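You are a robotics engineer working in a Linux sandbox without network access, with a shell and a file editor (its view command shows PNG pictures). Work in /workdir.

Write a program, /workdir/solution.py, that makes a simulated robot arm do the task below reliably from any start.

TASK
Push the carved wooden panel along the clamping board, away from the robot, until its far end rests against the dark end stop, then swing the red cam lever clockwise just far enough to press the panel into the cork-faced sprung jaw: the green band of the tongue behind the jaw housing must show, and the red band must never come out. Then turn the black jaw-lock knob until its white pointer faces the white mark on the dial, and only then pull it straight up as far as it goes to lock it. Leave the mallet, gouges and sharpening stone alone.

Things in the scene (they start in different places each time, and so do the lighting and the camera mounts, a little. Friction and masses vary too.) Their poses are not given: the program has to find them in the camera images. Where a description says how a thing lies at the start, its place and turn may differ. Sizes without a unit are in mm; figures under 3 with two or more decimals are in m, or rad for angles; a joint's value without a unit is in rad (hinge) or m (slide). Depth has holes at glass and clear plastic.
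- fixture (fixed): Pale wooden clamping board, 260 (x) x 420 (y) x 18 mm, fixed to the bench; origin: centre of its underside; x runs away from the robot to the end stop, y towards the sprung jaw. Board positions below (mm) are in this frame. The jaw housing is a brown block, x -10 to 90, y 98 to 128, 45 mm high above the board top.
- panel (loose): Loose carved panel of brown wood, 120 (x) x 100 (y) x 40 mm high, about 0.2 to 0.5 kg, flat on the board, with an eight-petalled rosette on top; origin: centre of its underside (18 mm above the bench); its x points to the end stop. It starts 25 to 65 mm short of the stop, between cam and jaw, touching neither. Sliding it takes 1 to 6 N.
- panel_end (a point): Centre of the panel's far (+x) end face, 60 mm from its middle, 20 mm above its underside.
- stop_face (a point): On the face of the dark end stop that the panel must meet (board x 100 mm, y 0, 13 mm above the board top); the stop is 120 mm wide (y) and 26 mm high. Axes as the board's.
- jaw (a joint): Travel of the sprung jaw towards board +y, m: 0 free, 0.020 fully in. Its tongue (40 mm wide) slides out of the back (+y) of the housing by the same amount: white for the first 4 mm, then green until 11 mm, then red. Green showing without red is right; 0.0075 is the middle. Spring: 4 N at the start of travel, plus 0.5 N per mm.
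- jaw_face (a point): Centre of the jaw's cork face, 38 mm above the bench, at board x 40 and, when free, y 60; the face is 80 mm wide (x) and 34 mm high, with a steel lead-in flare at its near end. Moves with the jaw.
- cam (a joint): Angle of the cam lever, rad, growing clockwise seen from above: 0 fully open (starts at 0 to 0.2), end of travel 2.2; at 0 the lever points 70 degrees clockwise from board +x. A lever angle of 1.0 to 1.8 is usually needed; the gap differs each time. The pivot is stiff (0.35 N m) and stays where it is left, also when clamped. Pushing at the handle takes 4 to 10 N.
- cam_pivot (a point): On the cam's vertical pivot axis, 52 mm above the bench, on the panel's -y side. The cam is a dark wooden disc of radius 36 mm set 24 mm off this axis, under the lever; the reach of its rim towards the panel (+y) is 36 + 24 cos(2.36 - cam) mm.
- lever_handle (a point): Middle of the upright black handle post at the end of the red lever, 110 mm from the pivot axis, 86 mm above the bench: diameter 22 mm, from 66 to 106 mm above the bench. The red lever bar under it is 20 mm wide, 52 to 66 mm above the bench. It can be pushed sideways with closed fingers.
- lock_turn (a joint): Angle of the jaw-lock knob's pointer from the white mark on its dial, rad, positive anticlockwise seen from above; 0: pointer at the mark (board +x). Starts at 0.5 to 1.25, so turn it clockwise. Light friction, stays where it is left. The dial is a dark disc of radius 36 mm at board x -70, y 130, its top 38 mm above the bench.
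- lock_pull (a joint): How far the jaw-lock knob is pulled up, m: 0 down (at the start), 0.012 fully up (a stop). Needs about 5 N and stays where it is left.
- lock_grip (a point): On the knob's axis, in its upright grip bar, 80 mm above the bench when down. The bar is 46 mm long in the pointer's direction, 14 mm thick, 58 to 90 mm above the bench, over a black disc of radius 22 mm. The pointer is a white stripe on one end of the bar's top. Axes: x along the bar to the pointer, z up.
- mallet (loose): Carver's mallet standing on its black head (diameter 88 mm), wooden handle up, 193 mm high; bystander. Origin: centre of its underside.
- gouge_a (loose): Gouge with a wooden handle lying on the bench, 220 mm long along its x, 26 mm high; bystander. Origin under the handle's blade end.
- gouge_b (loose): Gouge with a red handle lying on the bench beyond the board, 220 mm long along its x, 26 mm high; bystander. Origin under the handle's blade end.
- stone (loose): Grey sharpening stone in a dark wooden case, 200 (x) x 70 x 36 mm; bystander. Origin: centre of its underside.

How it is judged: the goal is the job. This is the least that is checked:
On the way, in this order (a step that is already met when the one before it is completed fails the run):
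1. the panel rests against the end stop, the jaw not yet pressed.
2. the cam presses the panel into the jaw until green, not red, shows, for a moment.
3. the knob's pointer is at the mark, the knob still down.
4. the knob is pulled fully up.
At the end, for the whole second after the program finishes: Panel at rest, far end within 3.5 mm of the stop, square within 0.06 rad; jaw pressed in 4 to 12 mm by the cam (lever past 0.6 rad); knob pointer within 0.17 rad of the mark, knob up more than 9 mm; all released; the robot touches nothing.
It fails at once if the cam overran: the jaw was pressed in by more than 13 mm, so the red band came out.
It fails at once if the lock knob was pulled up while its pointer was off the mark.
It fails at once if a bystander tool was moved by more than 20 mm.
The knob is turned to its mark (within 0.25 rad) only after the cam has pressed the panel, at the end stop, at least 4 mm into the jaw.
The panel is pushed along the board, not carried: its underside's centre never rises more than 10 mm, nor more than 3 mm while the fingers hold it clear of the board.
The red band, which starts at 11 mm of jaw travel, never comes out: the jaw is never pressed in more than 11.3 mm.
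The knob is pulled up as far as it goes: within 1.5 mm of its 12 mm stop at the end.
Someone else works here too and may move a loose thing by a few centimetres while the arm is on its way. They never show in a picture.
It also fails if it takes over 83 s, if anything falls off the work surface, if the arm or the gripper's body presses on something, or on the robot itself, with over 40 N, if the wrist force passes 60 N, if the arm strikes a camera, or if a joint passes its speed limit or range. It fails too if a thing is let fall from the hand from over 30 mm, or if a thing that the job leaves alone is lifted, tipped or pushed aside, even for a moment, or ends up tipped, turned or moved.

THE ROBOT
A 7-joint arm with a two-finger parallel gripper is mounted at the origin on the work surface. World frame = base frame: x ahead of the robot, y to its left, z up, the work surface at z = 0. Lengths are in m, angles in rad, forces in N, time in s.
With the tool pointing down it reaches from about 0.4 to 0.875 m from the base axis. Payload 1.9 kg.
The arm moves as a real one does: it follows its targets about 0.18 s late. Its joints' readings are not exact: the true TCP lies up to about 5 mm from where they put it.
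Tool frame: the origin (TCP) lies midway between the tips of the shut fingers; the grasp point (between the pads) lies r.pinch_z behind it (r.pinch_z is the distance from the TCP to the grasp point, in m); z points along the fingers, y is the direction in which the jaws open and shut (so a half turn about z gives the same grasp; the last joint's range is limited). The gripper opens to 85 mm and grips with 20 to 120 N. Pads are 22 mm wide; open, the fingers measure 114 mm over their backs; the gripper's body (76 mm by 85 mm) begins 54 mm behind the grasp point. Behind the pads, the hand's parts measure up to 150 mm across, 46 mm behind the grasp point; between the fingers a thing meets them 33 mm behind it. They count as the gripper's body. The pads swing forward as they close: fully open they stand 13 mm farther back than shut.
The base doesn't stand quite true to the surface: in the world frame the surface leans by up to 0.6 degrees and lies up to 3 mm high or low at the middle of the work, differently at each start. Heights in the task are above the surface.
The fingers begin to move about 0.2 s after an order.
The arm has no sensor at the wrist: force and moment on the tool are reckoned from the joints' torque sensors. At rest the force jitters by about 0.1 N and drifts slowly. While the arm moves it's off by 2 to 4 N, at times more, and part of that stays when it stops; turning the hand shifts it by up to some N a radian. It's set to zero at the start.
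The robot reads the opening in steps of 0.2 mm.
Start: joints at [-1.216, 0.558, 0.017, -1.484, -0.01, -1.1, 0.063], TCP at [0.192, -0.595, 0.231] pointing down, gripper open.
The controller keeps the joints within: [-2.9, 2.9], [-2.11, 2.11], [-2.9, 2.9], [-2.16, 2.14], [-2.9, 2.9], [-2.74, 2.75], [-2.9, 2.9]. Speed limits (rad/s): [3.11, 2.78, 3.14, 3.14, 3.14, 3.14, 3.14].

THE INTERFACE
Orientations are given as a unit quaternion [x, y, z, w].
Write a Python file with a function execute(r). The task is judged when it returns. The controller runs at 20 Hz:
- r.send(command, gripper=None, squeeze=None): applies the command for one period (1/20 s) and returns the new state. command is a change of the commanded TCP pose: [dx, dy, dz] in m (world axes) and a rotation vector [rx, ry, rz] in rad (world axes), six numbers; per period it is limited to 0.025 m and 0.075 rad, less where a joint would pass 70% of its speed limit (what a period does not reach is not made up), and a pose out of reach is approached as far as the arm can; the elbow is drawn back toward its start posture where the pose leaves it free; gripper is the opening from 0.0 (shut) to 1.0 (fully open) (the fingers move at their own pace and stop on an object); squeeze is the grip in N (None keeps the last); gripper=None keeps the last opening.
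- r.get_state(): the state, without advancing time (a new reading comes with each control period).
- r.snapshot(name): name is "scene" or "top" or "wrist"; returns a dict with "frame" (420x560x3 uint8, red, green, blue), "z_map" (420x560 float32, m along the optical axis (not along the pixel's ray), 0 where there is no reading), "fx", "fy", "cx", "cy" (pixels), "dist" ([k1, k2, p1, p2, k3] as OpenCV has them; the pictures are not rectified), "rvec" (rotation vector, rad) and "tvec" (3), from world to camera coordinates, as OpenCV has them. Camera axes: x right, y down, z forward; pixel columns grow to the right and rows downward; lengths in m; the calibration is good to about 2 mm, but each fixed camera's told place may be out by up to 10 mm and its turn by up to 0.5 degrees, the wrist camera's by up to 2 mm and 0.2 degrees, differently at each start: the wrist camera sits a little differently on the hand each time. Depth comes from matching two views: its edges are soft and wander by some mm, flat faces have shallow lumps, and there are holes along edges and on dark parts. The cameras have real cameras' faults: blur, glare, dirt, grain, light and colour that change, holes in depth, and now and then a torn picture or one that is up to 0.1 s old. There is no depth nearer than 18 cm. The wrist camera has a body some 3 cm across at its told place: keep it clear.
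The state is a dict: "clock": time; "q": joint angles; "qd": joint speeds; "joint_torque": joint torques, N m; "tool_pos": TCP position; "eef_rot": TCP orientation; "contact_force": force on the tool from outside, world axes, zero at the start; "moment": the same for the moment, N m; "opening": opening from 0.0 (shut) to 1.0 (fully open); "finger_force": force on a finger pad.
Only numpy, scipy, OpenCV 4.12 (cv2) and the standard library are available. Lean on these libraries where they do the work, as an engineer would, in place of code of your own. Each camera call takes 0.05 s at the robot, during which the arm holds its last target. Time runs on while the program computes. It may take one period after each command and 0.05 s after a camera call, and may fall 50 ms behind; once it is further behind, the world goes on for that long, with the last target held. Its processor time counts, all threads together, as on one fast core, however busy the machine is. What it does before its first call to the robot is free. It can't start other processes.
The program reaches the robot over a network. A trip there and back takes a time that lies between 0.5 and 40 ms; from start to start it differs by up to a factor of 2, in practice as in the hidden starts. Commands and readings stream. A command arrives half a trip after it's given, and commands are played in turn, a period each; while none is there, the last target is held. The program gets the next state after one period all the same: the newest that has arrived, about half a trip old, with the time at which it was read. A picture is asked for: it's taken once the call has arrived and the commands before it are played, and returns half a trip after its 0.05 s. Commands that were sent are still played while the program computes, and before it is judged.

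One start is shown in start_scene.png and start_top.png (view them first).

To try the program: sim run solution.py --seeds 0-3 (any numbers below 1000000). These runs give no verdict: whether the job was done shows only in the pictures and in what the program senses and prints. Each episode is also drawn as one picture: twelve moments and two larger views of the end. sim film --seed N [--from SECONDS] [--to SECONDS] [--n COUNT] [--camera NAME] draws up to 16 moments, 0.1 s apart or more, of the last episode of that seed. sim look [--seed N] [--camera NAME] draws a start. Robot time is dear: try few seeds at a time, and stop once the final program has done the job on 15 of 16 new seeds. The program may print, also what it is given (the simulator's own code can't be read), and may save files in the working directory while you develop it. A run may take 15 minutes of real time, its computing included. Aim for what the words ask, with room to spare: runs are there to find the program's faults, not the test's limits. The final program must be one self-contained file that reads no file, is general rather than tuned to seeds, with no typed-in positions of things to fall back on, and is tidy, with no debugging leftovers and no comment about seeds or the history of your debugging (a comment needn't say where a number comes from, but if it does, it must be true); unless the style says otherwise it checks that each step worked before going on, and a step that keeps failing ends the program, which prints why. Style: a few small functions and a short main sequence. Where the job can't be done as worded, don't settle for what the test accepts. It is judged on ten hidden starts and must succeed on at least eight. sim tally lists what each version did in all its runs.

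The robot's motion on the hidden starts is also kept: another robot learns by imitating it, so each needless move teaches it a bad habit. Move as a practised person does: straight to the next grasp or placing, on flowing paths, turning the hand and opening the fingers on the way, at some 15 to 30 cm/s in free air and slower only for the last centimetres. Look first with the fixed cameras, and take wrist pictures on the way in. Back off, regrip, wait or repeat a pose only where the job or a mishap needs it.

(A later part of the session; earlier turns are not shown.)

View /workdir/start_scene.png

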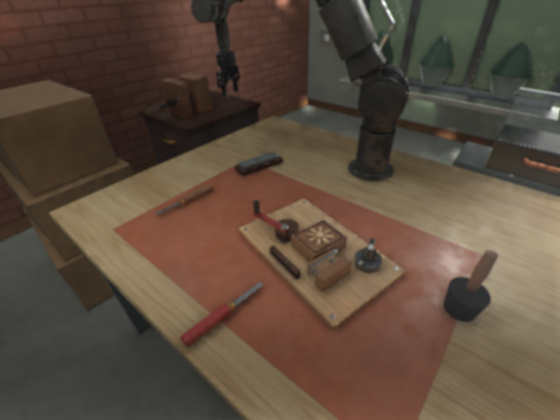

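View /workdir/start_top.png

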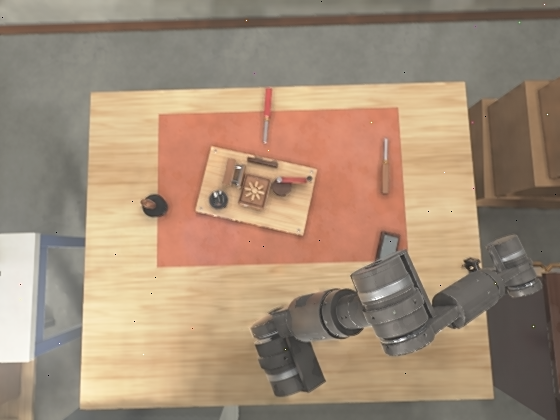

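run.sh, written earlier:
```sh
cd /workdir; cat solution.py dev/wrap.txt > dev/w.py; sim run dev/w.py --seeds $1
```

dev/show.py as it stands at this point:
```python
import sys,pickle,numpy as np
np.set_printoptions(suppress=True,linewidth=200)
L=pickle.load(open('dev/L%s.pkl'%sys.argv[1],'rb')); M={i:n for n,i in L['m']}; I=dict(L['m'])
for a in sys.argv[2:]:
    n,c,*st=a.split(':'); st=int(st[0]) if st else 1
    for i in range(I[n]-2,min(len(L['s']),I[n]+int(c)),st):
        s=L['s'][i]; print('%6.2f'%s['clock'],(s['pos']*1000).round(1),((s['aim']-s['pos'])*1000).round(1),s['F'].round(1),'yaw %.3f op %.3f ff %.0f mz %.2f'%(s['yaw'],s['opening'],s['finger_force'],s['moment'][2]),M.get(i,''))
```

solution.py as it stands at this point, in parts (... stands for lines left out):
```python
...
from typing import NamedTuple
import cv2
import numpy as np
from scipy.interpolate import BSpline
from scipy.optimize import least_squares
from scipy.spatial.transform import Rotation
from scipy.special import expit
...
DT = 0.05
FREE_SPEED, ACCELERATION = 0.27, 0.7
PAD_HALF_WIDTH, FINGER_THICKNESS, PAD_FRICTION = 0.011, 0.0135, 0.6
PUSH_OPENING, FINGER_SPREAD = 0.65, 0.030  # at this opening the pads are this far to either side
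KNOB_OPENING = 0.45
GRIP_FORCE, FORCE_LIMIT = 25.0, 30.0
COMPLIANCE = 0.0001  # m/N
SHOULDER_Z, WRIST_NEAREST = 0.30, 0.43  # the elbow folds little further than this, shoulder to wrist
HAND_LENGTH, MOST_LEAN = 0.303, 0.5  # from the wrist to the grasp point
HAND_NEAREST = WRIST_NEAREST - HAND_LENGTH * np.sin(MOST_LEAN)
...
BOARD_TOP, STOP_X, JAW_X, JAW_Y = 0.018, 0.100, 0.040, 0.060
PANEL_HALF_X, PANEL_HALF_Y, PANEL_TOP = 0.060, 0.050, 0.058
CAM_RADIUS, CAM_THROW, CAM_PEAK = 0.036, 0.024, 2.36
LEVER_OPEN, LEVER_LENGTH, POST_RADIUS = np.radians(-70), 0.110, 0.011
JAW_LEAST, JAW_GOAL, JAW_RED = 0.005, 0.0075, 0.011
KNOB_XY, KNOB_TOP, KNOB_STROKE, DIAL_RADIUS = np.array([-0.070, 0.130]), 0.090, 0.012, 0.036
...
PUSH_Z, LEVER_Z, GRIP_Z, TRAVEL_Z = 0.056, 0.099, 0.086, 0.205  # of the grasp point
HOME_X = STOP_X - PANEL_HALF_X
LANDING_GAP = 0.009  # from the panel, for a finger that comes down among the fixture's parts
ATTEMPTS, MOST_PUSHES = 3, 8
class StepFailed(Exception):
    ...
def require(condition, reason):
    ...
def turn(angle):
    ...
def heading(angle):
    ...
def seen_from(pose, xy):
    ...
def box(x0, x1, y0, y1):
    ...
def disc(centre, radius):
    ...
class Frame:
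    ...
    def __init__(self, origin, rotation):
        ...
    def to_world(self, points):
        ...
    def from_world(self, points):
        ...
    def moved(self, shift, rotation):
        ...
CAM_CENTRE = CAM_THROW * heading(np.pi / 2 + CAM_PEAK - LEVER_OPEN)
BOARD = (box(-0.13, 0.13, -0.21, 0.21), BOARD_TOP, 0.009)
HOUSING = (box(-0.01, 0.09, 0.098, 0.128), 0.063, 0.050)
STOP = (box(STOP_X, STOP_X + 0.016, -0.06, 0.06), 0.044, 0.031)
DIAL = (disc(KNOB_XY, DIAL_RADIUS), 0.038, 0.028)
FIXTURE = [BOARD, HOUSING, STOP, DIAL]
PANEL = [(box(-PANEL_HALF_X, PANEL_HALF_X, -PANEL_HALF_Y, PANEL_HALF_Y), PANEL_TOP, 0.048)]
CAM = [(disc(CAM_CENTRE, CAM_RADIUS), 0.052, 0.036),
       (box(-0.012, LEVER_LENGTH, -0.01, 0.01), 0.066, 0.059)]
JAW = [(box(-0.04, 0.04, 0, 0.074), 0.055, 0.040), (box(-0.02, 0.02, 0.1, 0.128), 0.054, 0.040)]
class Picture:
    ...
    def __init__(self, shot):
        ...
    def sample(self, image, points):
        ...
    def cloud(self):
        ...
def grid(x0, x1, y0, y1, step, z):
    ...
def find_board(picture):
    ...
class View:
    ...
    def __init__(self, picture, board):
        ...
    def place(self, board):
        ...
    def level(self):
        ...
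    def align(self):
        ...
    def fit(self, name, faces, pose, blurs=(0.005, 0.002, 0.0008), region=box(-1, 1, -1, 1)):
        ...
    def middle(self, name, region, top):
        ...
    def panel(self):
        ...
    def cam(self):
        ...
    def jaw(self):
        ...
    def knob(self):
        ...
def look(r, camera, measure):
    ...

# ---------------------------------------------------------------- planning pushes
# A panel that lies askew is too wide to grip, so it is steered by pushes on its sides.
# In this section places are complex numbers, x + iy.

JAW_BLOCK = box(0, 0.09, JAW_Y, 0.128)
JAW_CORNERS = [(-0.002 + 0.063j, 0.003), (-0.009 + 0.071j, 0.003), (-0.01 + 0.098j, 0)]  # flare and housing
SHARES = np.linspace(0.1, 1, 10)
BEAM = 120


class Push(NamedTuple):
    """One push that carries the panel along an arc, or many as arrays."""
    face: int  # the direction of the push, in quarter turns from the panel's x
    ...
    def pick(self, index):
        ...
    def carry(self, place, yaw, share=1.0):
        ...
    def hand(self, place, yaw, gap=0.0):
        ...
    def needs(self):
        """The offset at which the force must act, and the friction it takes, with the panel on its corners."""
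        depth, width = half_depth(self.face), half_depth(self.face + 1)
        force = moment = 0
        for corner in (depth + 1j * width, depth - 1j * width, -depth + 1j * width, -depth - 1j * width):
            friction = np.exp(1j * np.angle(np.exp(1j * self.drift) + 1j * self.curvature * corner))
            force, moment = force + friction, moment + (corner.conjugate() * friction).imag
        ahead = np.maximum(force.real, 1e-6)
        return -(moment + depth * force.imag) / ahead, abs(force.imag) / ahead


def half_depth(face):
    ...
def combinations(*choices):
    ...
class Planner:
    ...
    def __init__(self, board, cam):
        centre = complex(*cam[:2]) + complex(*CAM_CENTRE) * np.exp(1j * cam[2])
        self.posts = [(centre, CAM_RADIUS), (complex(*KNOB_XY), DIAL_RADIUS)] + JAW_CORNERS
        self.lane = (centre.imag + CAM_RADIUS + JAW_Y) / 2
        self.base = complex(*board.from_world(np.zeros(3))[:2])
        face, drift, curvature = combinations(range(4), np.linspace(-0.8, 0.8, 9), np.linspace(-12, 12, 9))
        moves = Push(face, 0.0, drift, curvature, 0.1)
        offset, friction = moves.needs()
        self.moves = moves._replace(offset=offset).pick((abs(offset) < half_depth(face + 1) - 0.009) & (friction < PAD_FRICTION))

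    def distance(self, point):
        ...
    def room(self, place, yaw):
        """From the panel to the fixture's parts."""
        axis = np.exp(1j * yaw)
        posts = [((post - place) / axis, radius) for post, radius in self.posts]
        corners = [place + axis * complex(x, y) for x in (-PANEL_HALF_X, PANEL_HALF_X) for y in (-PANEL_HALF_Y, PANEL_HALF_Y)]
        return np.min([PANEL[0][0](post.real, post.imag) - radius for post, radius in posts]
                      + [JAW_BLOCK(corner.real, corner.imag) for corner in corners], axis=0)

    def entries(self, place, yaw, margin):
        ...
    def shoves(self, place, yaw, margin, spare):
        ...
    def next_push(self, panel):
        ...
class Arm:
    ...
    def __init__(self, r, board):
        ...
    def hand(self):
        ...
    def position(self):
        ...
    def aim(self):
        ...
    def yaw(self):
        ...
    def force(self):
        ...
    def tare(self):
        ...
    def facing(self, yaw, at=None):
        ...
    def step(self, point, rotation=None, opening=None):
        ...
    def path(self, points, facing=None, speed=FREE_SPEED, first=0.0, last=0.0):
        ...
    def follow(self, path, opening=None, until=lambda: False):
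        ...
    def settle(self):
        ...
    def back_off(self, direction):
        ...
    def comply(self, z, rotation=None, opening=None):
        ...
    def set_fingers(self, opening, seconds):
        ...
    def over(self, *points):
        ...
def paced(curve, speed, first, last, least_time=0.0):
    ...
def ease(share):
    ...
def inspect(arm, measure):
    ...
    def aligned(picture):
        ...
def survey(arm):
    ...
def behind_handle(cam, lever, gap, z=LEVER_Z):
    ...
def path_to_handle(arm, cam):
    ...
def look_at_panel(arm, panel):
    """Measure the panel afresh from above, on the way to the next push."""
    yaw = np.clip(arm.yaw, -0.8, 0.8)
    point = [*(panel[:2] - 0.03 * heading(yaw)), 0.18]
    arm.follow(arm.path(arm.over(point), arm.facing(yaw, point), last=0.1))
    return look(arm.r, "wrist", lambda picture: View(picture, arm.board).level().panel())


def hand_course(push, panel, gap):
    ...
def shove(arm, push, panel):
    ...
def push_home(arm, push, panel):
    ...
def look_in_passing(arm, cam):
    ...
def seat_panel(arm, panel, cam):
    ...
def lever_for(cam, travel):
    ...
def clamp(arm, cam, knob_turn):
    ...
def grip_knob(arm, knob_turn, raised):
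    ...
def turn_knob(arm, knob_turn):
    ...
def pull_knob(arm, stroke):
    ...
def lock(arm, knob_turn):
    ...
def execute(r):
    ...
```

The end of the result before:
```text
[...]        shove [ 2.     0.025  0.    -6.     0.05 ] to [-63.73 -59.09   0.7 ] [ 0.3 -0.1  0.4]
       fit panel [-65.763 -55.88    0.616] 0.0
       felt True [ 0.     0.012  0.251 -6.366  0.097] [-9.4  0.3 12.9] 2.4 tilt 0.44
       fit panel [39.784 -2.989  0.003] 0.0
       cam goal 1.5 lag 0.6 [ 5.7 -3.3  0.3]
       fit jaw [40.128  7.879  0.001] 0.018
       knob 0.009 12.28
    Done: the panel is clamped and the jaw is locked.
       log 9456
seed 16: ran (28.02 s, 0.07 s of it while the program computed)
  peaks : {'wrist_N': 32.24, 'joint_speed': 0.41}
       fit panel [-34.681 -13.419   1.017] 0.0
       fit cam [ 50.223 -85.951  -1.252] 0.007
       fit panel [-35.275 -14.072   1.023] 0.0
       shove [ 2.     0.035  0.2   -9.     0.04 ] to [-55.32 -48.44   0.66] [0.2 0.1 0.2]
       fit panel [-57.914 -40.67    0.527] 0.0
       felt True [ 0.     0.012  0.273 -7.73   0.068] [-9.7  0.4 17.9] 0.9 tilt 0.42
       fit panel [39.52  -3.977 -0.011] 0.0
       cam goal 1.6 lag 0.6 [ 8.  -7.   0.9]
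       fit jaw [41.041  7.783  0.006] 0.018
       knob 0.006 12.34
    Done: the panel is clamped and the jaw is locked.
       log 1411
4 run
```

```bash
cd /workdir; cat > dev/plot.py <<'E'
import sys,pickle,numpy as np,cv2
np.set_printoptions(suppress=True,linewidth=200)
rows=[]
for t in sys.argv[1:]:
    L=pickle.load(open('dev/L%s.pkl'%t,'rb')); S=L['s']; T=np.array([s['clock'] for s in S]); P=np.array([s['tool_pos'] for s in S]); F=np.array([s['F'] for s in S])
    v=np.r_[0,np.linalg.norm(np.diff(P,axis=0),axis=1)/np.maximum(np.diff(T),.02)]; im=np.full((330,1900,3),255,'u1'); X=T*58+5
    for y in range(0,330,50): cv2.line(im,(0,320-y),(1900,320-y),(220,220,220))
    for Y,c in((v*1000,(255,0,0)),(P[:,2]*1000,(0,160,0)),(np.linalg.norm(F,axis=1)*5,(0,0,255)),(np.array([s['yaw'] for s in S])*100+150,(150,150,150)),(np.array([s['opening'] for s in S])*50,(0,200,255))): cv2.polylines(im,[np.c_[X,320-Y].astype('i4')],False,c,1,cv2.LINE_AA)
    for k,(n,i) in enumerate(L['m']): cv2.putText(im,n,(int(X[min(i,len(X)-1)]),15+14*(k%2)),0,.45,(0,0,0))
    for n,i,c in L['p']: cv2.circle(im,(int(X[max(i-1,0)]),45),4,(255,0,255),-1)
    rows.append(im)
    for n,i in L['m']:
        if n=='shove':
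            k=max(j for j in range(i) if S[j]['pos'][2]>.077); print(t,'landing error at panel top',((S[k]['pos']-S[i-1]['aim'])[:2]*1e3).round(1),'bottom',((S[i-1]['pos']-S[i-1]['aim'])*1e3).round(1))
    q=np.array([s['q'] for s in S]); print(t,'q range',q.min(0).round(2),q.max(0).round(2))
cv2.imwrite('dev/a.png',np.vstack(rows))
E
python3 dev/plot.py 6539 9392 9456 1411
```

View /workdir/dev/a.png

```bash
cd /workdir; sim film --seed 12 --from 6 --to 19 --n 16 --camera scene
```

```text
6539 landing error at panel top [ 0.5 -0.6] bottom [ 2.4 -0.3  1.7]
6539 q range [-1.22  0.24 -0.4  -2.14 -0.13 -1.11 -1.65] [ 0.67  0.78  0.3  -1.41  0.38 -0.43  0.59]
9392 landing error at panel top [ 0.9 -0.1] bottom [-0.7 -0.6  0.7]
9392 landing error at panel top [2.7 1.4] bottom [-1.  -0.4 -1.9]
9392 q range [-1.22  0.28 -0.33 -2.14 -0.18 -1.1  -1.47] [ 0.41  0.81  0.25 -1.48  0.32 -0.41  0.56]
9456 landing error at panel top [-0.3 -1.1] bottom [0.3 0.7 1.3]
9456 landing error at panel top [3.6 1.6] bottom [-0.1  0.3  0.8]
9456 q range [-1.22  0.13 -0.36 -2.15 -0.1  -1.11 -1.28] [ 0.84  0.79  0.29 -1.48  0.32 -0.41  1.  ]
1411 landing error at panel top [2.7 0.9] bottom [1.1 0.2 1.6]
1411 q range [-1.22  0.11 -0.38 -2.15 -0.1  -1.1  -1.33] [ 0.93  0.77  0.29 -1.48  0.37 -0.5   1.08]
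```

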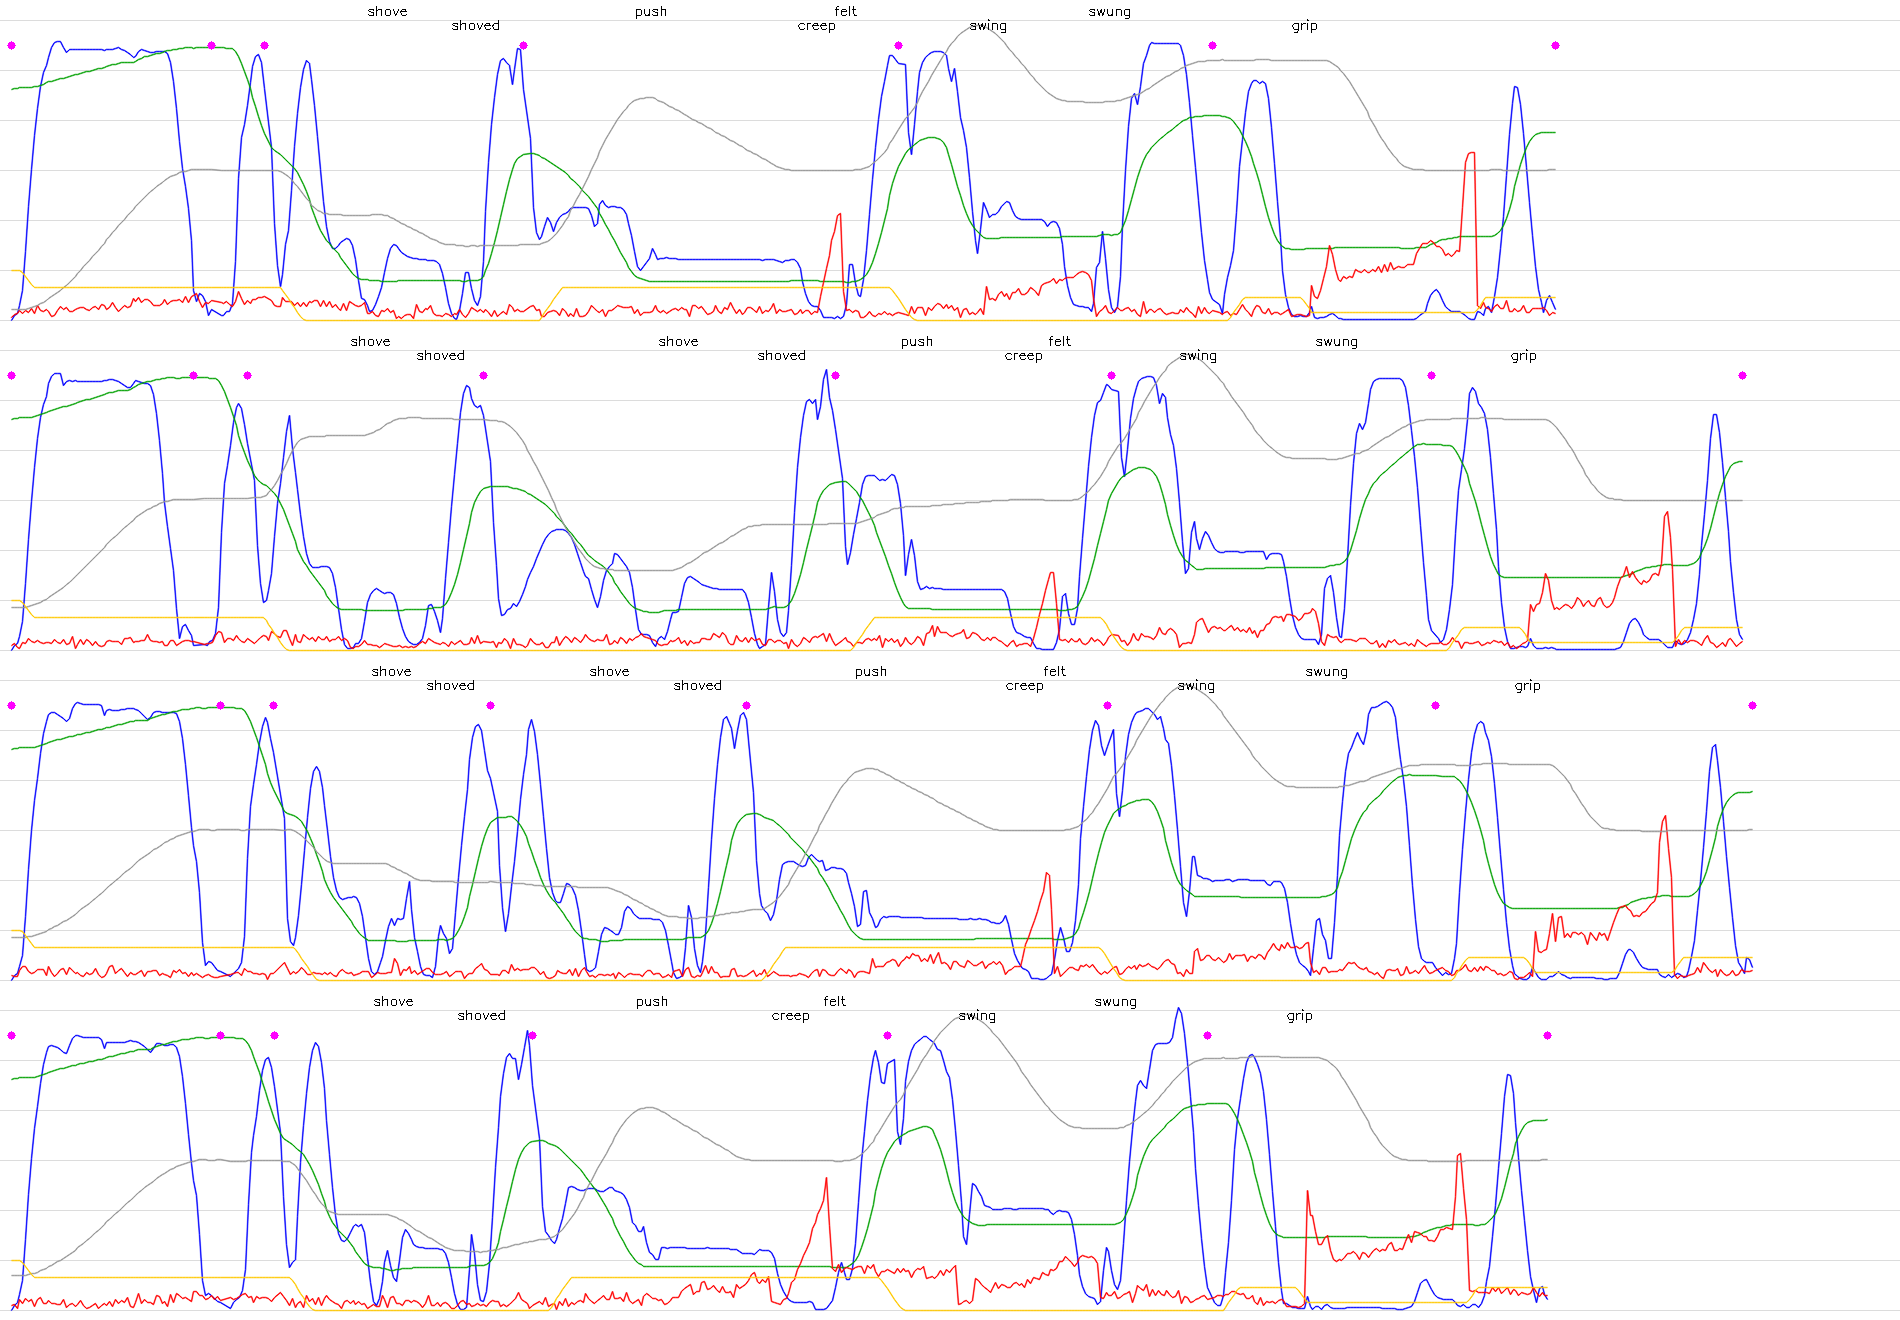

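```text
picture: /workdir/pics/part_1_12.png
```

```bash
cd /workdir; python3 - <<'E'
s=open('solution.py').read()
def rep(a,b):
    global s
    assert a in s,a
    s=s.replace(a,b)
rep('''        """The offset at which the force must act, and the friction it takes, with the panel on its corners."""''','''        """The offset at which the hand's force must act, and the friction that takes."""''')
rep('''        for corner in (depth + 1j * width, depth - 1j * width, -depth + 1j * width, -depth - 1j * width):
''','''        for x, y in CORNERS:
            corner = SUPPORT * (x * depth + 1j * y * width)
''')
rep("[place + axis * complex(x, y) for x in (-PANEL_HALF_X, PANEL_HALF_X) for y in (-PANEL_HALF_Y, PANEL_HALF_Y)]","[place + axis * complex(x * PANEL_HALF_X, y * PANEL_HALF_Y) for x, y in CORNERS]")
rep("SHARES = np","CORNERS = [(1, 1), (1, -1), (-1, 1), (-1, -1)]\nSUPPORT = 0.78  # the panel is taken to rub on the board at four points, this far out to its corners\nSHARES = np")
rep("np.linspace(-12, 12, 9)","np.linspace(-14, 14, 9)")
rep('''    arm.follow(arm.path(arm.over(point), arm.facing(yaw, point), last=0.1))
''','''    flowing = arm.aim[2] > point[2] and abs(panel[2]) < 0.1  # a plain push leaves room for a picture's lag
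    arm.follow(arm.path(arm.over(point), arm.facing(yaw, point), last=0.12 if flowing else 0))
    if not flowing:
        arm.settle()
''')
open('solution.py','w').write(s)
E
cat > dev/p.py <<'E'
import sys,time,collections; sys.path.insert(0,'.')
from solution import *
rng=np.random.default_rng(1); N=collections.Counter(); TT=[]
for it in range(400):
    P=Planner(Frame([rng.uniform(.435,.56),0.08,0],turn(rng.uniform(-.25,.25))),np.array([.05,rng.uniform(-.087,-.078),rng.uniform(-1.42,-1.22)]))
    while 1:
        p=np.array([rng.uniform(-.06,-.025),rng.uniform(-.025,.015),rng.uniform(-1.55,1.55)]) if it%2 else np.array([rng.uniform(-.07,.02),rng.uniform(-.03,.03),rng.uniform(-.2,.2)])
        if P.room(np.array(complex(*p[:2])),p[2])>.001: break
    out=str((p*[1e3,1e3,1]).round(2)); T=0
    for n in range(1,9):
        t=time.process_time()
        try: u,last=P.next_push(p)
        except StepFailed as e: out+=' FAIL '+str(e); n=0; break
        T=max(T,time.process_time()-t)
        z,y=u.carry(complex(*p[:2]),p[2]); p=np.array([z.real,z.imag,y])
        out+=' [f%d L%.0f -> %.0f %.0f %.2f]'%(u.face,u.length*1e3,z.real*1e3,z.imag*1e3,y)
        if last: break
        p+=rng.normal(0,1,3)*[.003,.003,.05]
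    N[it%2,n]+=1; TT.append(T)
    if n==0 or n>4 or (it%2==0 and n>1 and it<120): print(out,'t%.2f'%T)
print(sorted(N.items()),np.mean(TT),max(TT))
E
OMP_NUM_THREADS=1 python3 dev/p.py; sh dev/run.sh 19,22,25,28,54,57
```

```text
[-6.796e+01 -2.291e+01 -6.000e-02] [f1 L20 -> -68 -3 0.01] [f0 L100 -> 30 -2 0.00] t0.00
[-59.81  -2.04  -0.16] [f1 L10 -> -59 8 -0.06] [f0 L89 -> 30 3 -0.00] t0.00
[-66.17  19.59   0.17] [f2 L20 -> -84 11 -0.11] [f0 L114 -> 30 1 0.00] t0.00
[-69.8   11.18   0.15] [f3 L30 -> -54 -14 0.15] [f0 L80 -> 30 -5 0.00] t0.00
[-41.09   9.73   0.95] [f3 L10 -> -33 3 0.84] [f3 L10 -> -24 -2 0.90] [f3 L20 -> -15 -13 0.78] [f2 L30 -> -45 -28 0.40] [f0 L81 -> 30 -6 0.00] t0.04
[-58.62  10.11  -1.27] [f0 L30 -> -49 -18 -0.85] [f1 L20 -> -38 1 -0.64] [f0 L10 -> -31 -2 -0.63] [f2 L30 -> -54 9 -0.16] [f0 L76 -> 30 1 0.00] t0.14
[((0, 1), 171), ((0, 2), 29), ((1, 1), 31), ((1, 2), 105), ((1, 3), 60), ((1, 4), 2), ((1, 5), 2)] 0.01034547108750001 0.14082194400000025
seed 19: ran (28.36 s, 0.06 s of it while the program computed)
  peaks : {'wrist_N': 22.38, 'joint_speed': 0.49}
       fit panel [-35.491 -16.59    1.002] 0.004
       fit cam [ 50.654 -79.511  -1.298] 0.008
       fit panel [-36.266 -18.627   1.001] 0.001
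       shove [  2.     0.04  -0.2  -10.5    0.04] to [-69.24 -40.75   0.58] [-0.4  0.9  1.4]
       fit panel [-69.354 -43.318   0.554] 0.0
       felt True [ 0.     0.     0.112 -5.094  0.109] [-9.3 -0.5  9. ] 0.5 tilt 0.06
       fit panel [39.58  -1.969  0.006] 0.0
       cam goal 1.27 lag 0.9 [7.5 0.1 2.2]
       fit jaw [42.02   7.528  0.016] 0.022
       knob 0.008 11.95
    Done: the panel is clamped and the jaw is locked.
       log 5436
seed 22: ran (27.01 s, 0.06 s of it while the program computed)
  peaks : {'wrist_N': 29.65, 'joint_speed': 0.38}
       fit panel [-40.323  -5.375  -0.833] 0.009
       fit cam [ 49.923 -78.326  -1.321] 0.006
       fit panel [-41.653  -6.559  -0.833] 0.0
       shove [ 2.    -0.039 -0.2   14.     0.04 ] to [-70.47  20.43  -0.27] [-1.7  1.1  1. ]
       fit panel [-67.385  14.981  -0.177] 0.001
       felt True [ 0.     0.    -0.042  2.127  0.083] [-10.4   3.3   4. ] 1.6 tilt 0.16
       fit panel [39.328  4.694  0.006] 0.0
       cam goal 1.21 lag 0.5 [ 8.7 -3.3  4.1]
       fit jaw [40.855  8.34   0.01 ] 0.017
       knob 0.012 11.85
    Done: the panel is clamped and the jaw is locked.
       log 5214
seed 25: ran (27.59 s, 0.07 s of it while the program computed)
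  peaks : {'wrist_N': 32.23, 'joint_speed': 0.37}
       fit panel [-37.929   6.605  -0.678] 0.002
       fit cam [ 50.155 -84.41   -1.293] 0.003
       fit panel [-39.248   5.238  -0.671] 0.0
       shove [ 2.   -0.04  0.2  10.5   0.04] to [-77.61  15.49  -0.25] [ 1.3 -0.8 -0. ]
       fit panel [-75.005  17.488  -0.232] 0.002
       felt True [ 0.     0.    -0.041  2.177  0.107] [-9.6  1.5  3.9] 1.3 tilt 0.17
       fit panel [39.686  1.261  0.007] 0.0
       cam goal 1.51 lag 0.8 [ 7.4 -2.8  0.7]
       fit jaw [40.946  8.163  0.005] 0.025
       knob -0.017 12.09
    Done: the panel is clamped and the jaw is locked.
       log 4237
seed 28: ran (33.17 s, 0.17 s of it while the program computed)
  peaks : {'wrist_N': 30.61, 'joint_speed': 0.44}
       fit panel [-37.91   -1.862  -1.043] 0.006
       fit cam [ 49.938 -82.897  -1.383] 0.013
       fit panel [-39.421  -3.256  -1.042] 0.0
       shove [ 3.    -0.003 -0.2    7.     0.04 ] to [-74.98 -21.28  -0.76] [ 1.   1.4 -1.3]
       fit panel [-72.875 -22.163  -0.77 ] 0.001
       shove [ 1.    -0.044  0.    14.     0.04 ] to [-54.29  12.67  -0.21] [-0.7 -0.1  2. ]
       fit panel [-53.656  14.145  -0.144] 0.017
       felt True [ 0.     0.    -0.066  1.707  0.085] [-9.4  1.6  4.3] 2.7 tilt 0.02
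       fit panel [39.606  5.732  0.004] 0.019
       cam goal 1.43 lag 0.6 [ 7.7 -2.4  0.4]
       fit jaw [40.838  7.732  0.012] 0.014
       knob -0.023 11.98
    Done: the panel is clamped and the jaw is locked.
       log 3469
seed 54: ran (26.55 s, 0.05 s of it while the program computed)
  peaks : {'wrist_N': 29.56, 'joint_speed': 0.37}
       fit panel [-38.151   9.501  -0.523] 0.0
       fit cam [ 49.992 -83.014  -1.246] 0.007
       fit panel [-39.223   7.878  -0.529] 0.0
       shove [ 2.    -0.018  0.     7.     0.03 ] to [-66.51  20.21  -0.32] [ 0.7 -1.3  0.9]
       fit panel [-64.336  21.723  -0.309] 0.001
       felt True [ 0.     0.    -0.06   3.187  0.097] [-10.2  -0.4   7.2] 2.3 tilt 0.06
       fit panel [40.078  2.197  0.005] 0.0
       cam goal 1.44 lag 0.8 [ 6.7 -2.2 -0.1]
       fit jaw [41.275  8.224  0.01 ] 0.016
       knob 0.021 12.48
    Done: the panel is clamped and the jaw is locked.
       log 4517
seed 57: ran (26.94 s)
  peaks : {'wrist_N': 32.67, 'joint_speed': 0.42}
       fit panel [-36.27   10.87   -0.532] 0.002
       fit cam [ 50.048 -84.877  -1.408] 0.009
       fit panel [-37.011   9.742  -0.529] 0.001
       shove [ 2.   -0.03  0.   10.5   0.02] to [-55.21  17.95  -0.32] [ 2.4  0.3 -1.2]
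       fit panel [-53.146  17.039  -0.309] 0.0
       felt True [ 0.     0.    -0.126  5.559  0.056] [-9.9  2.1  0.9] 2.1 tilt 0.27
       fit panel [39.821  1.924  0.002] 0.0
       cam goal 1.54 lag 0.4 [ 5.1 -5.5 -0.6]
       fit jaw [41.253  7.859  0.008] 0.022
       knob -0.017 12.14
    Done: the panel is clamped and the jaw is locked.
       log 4714
6 run
```

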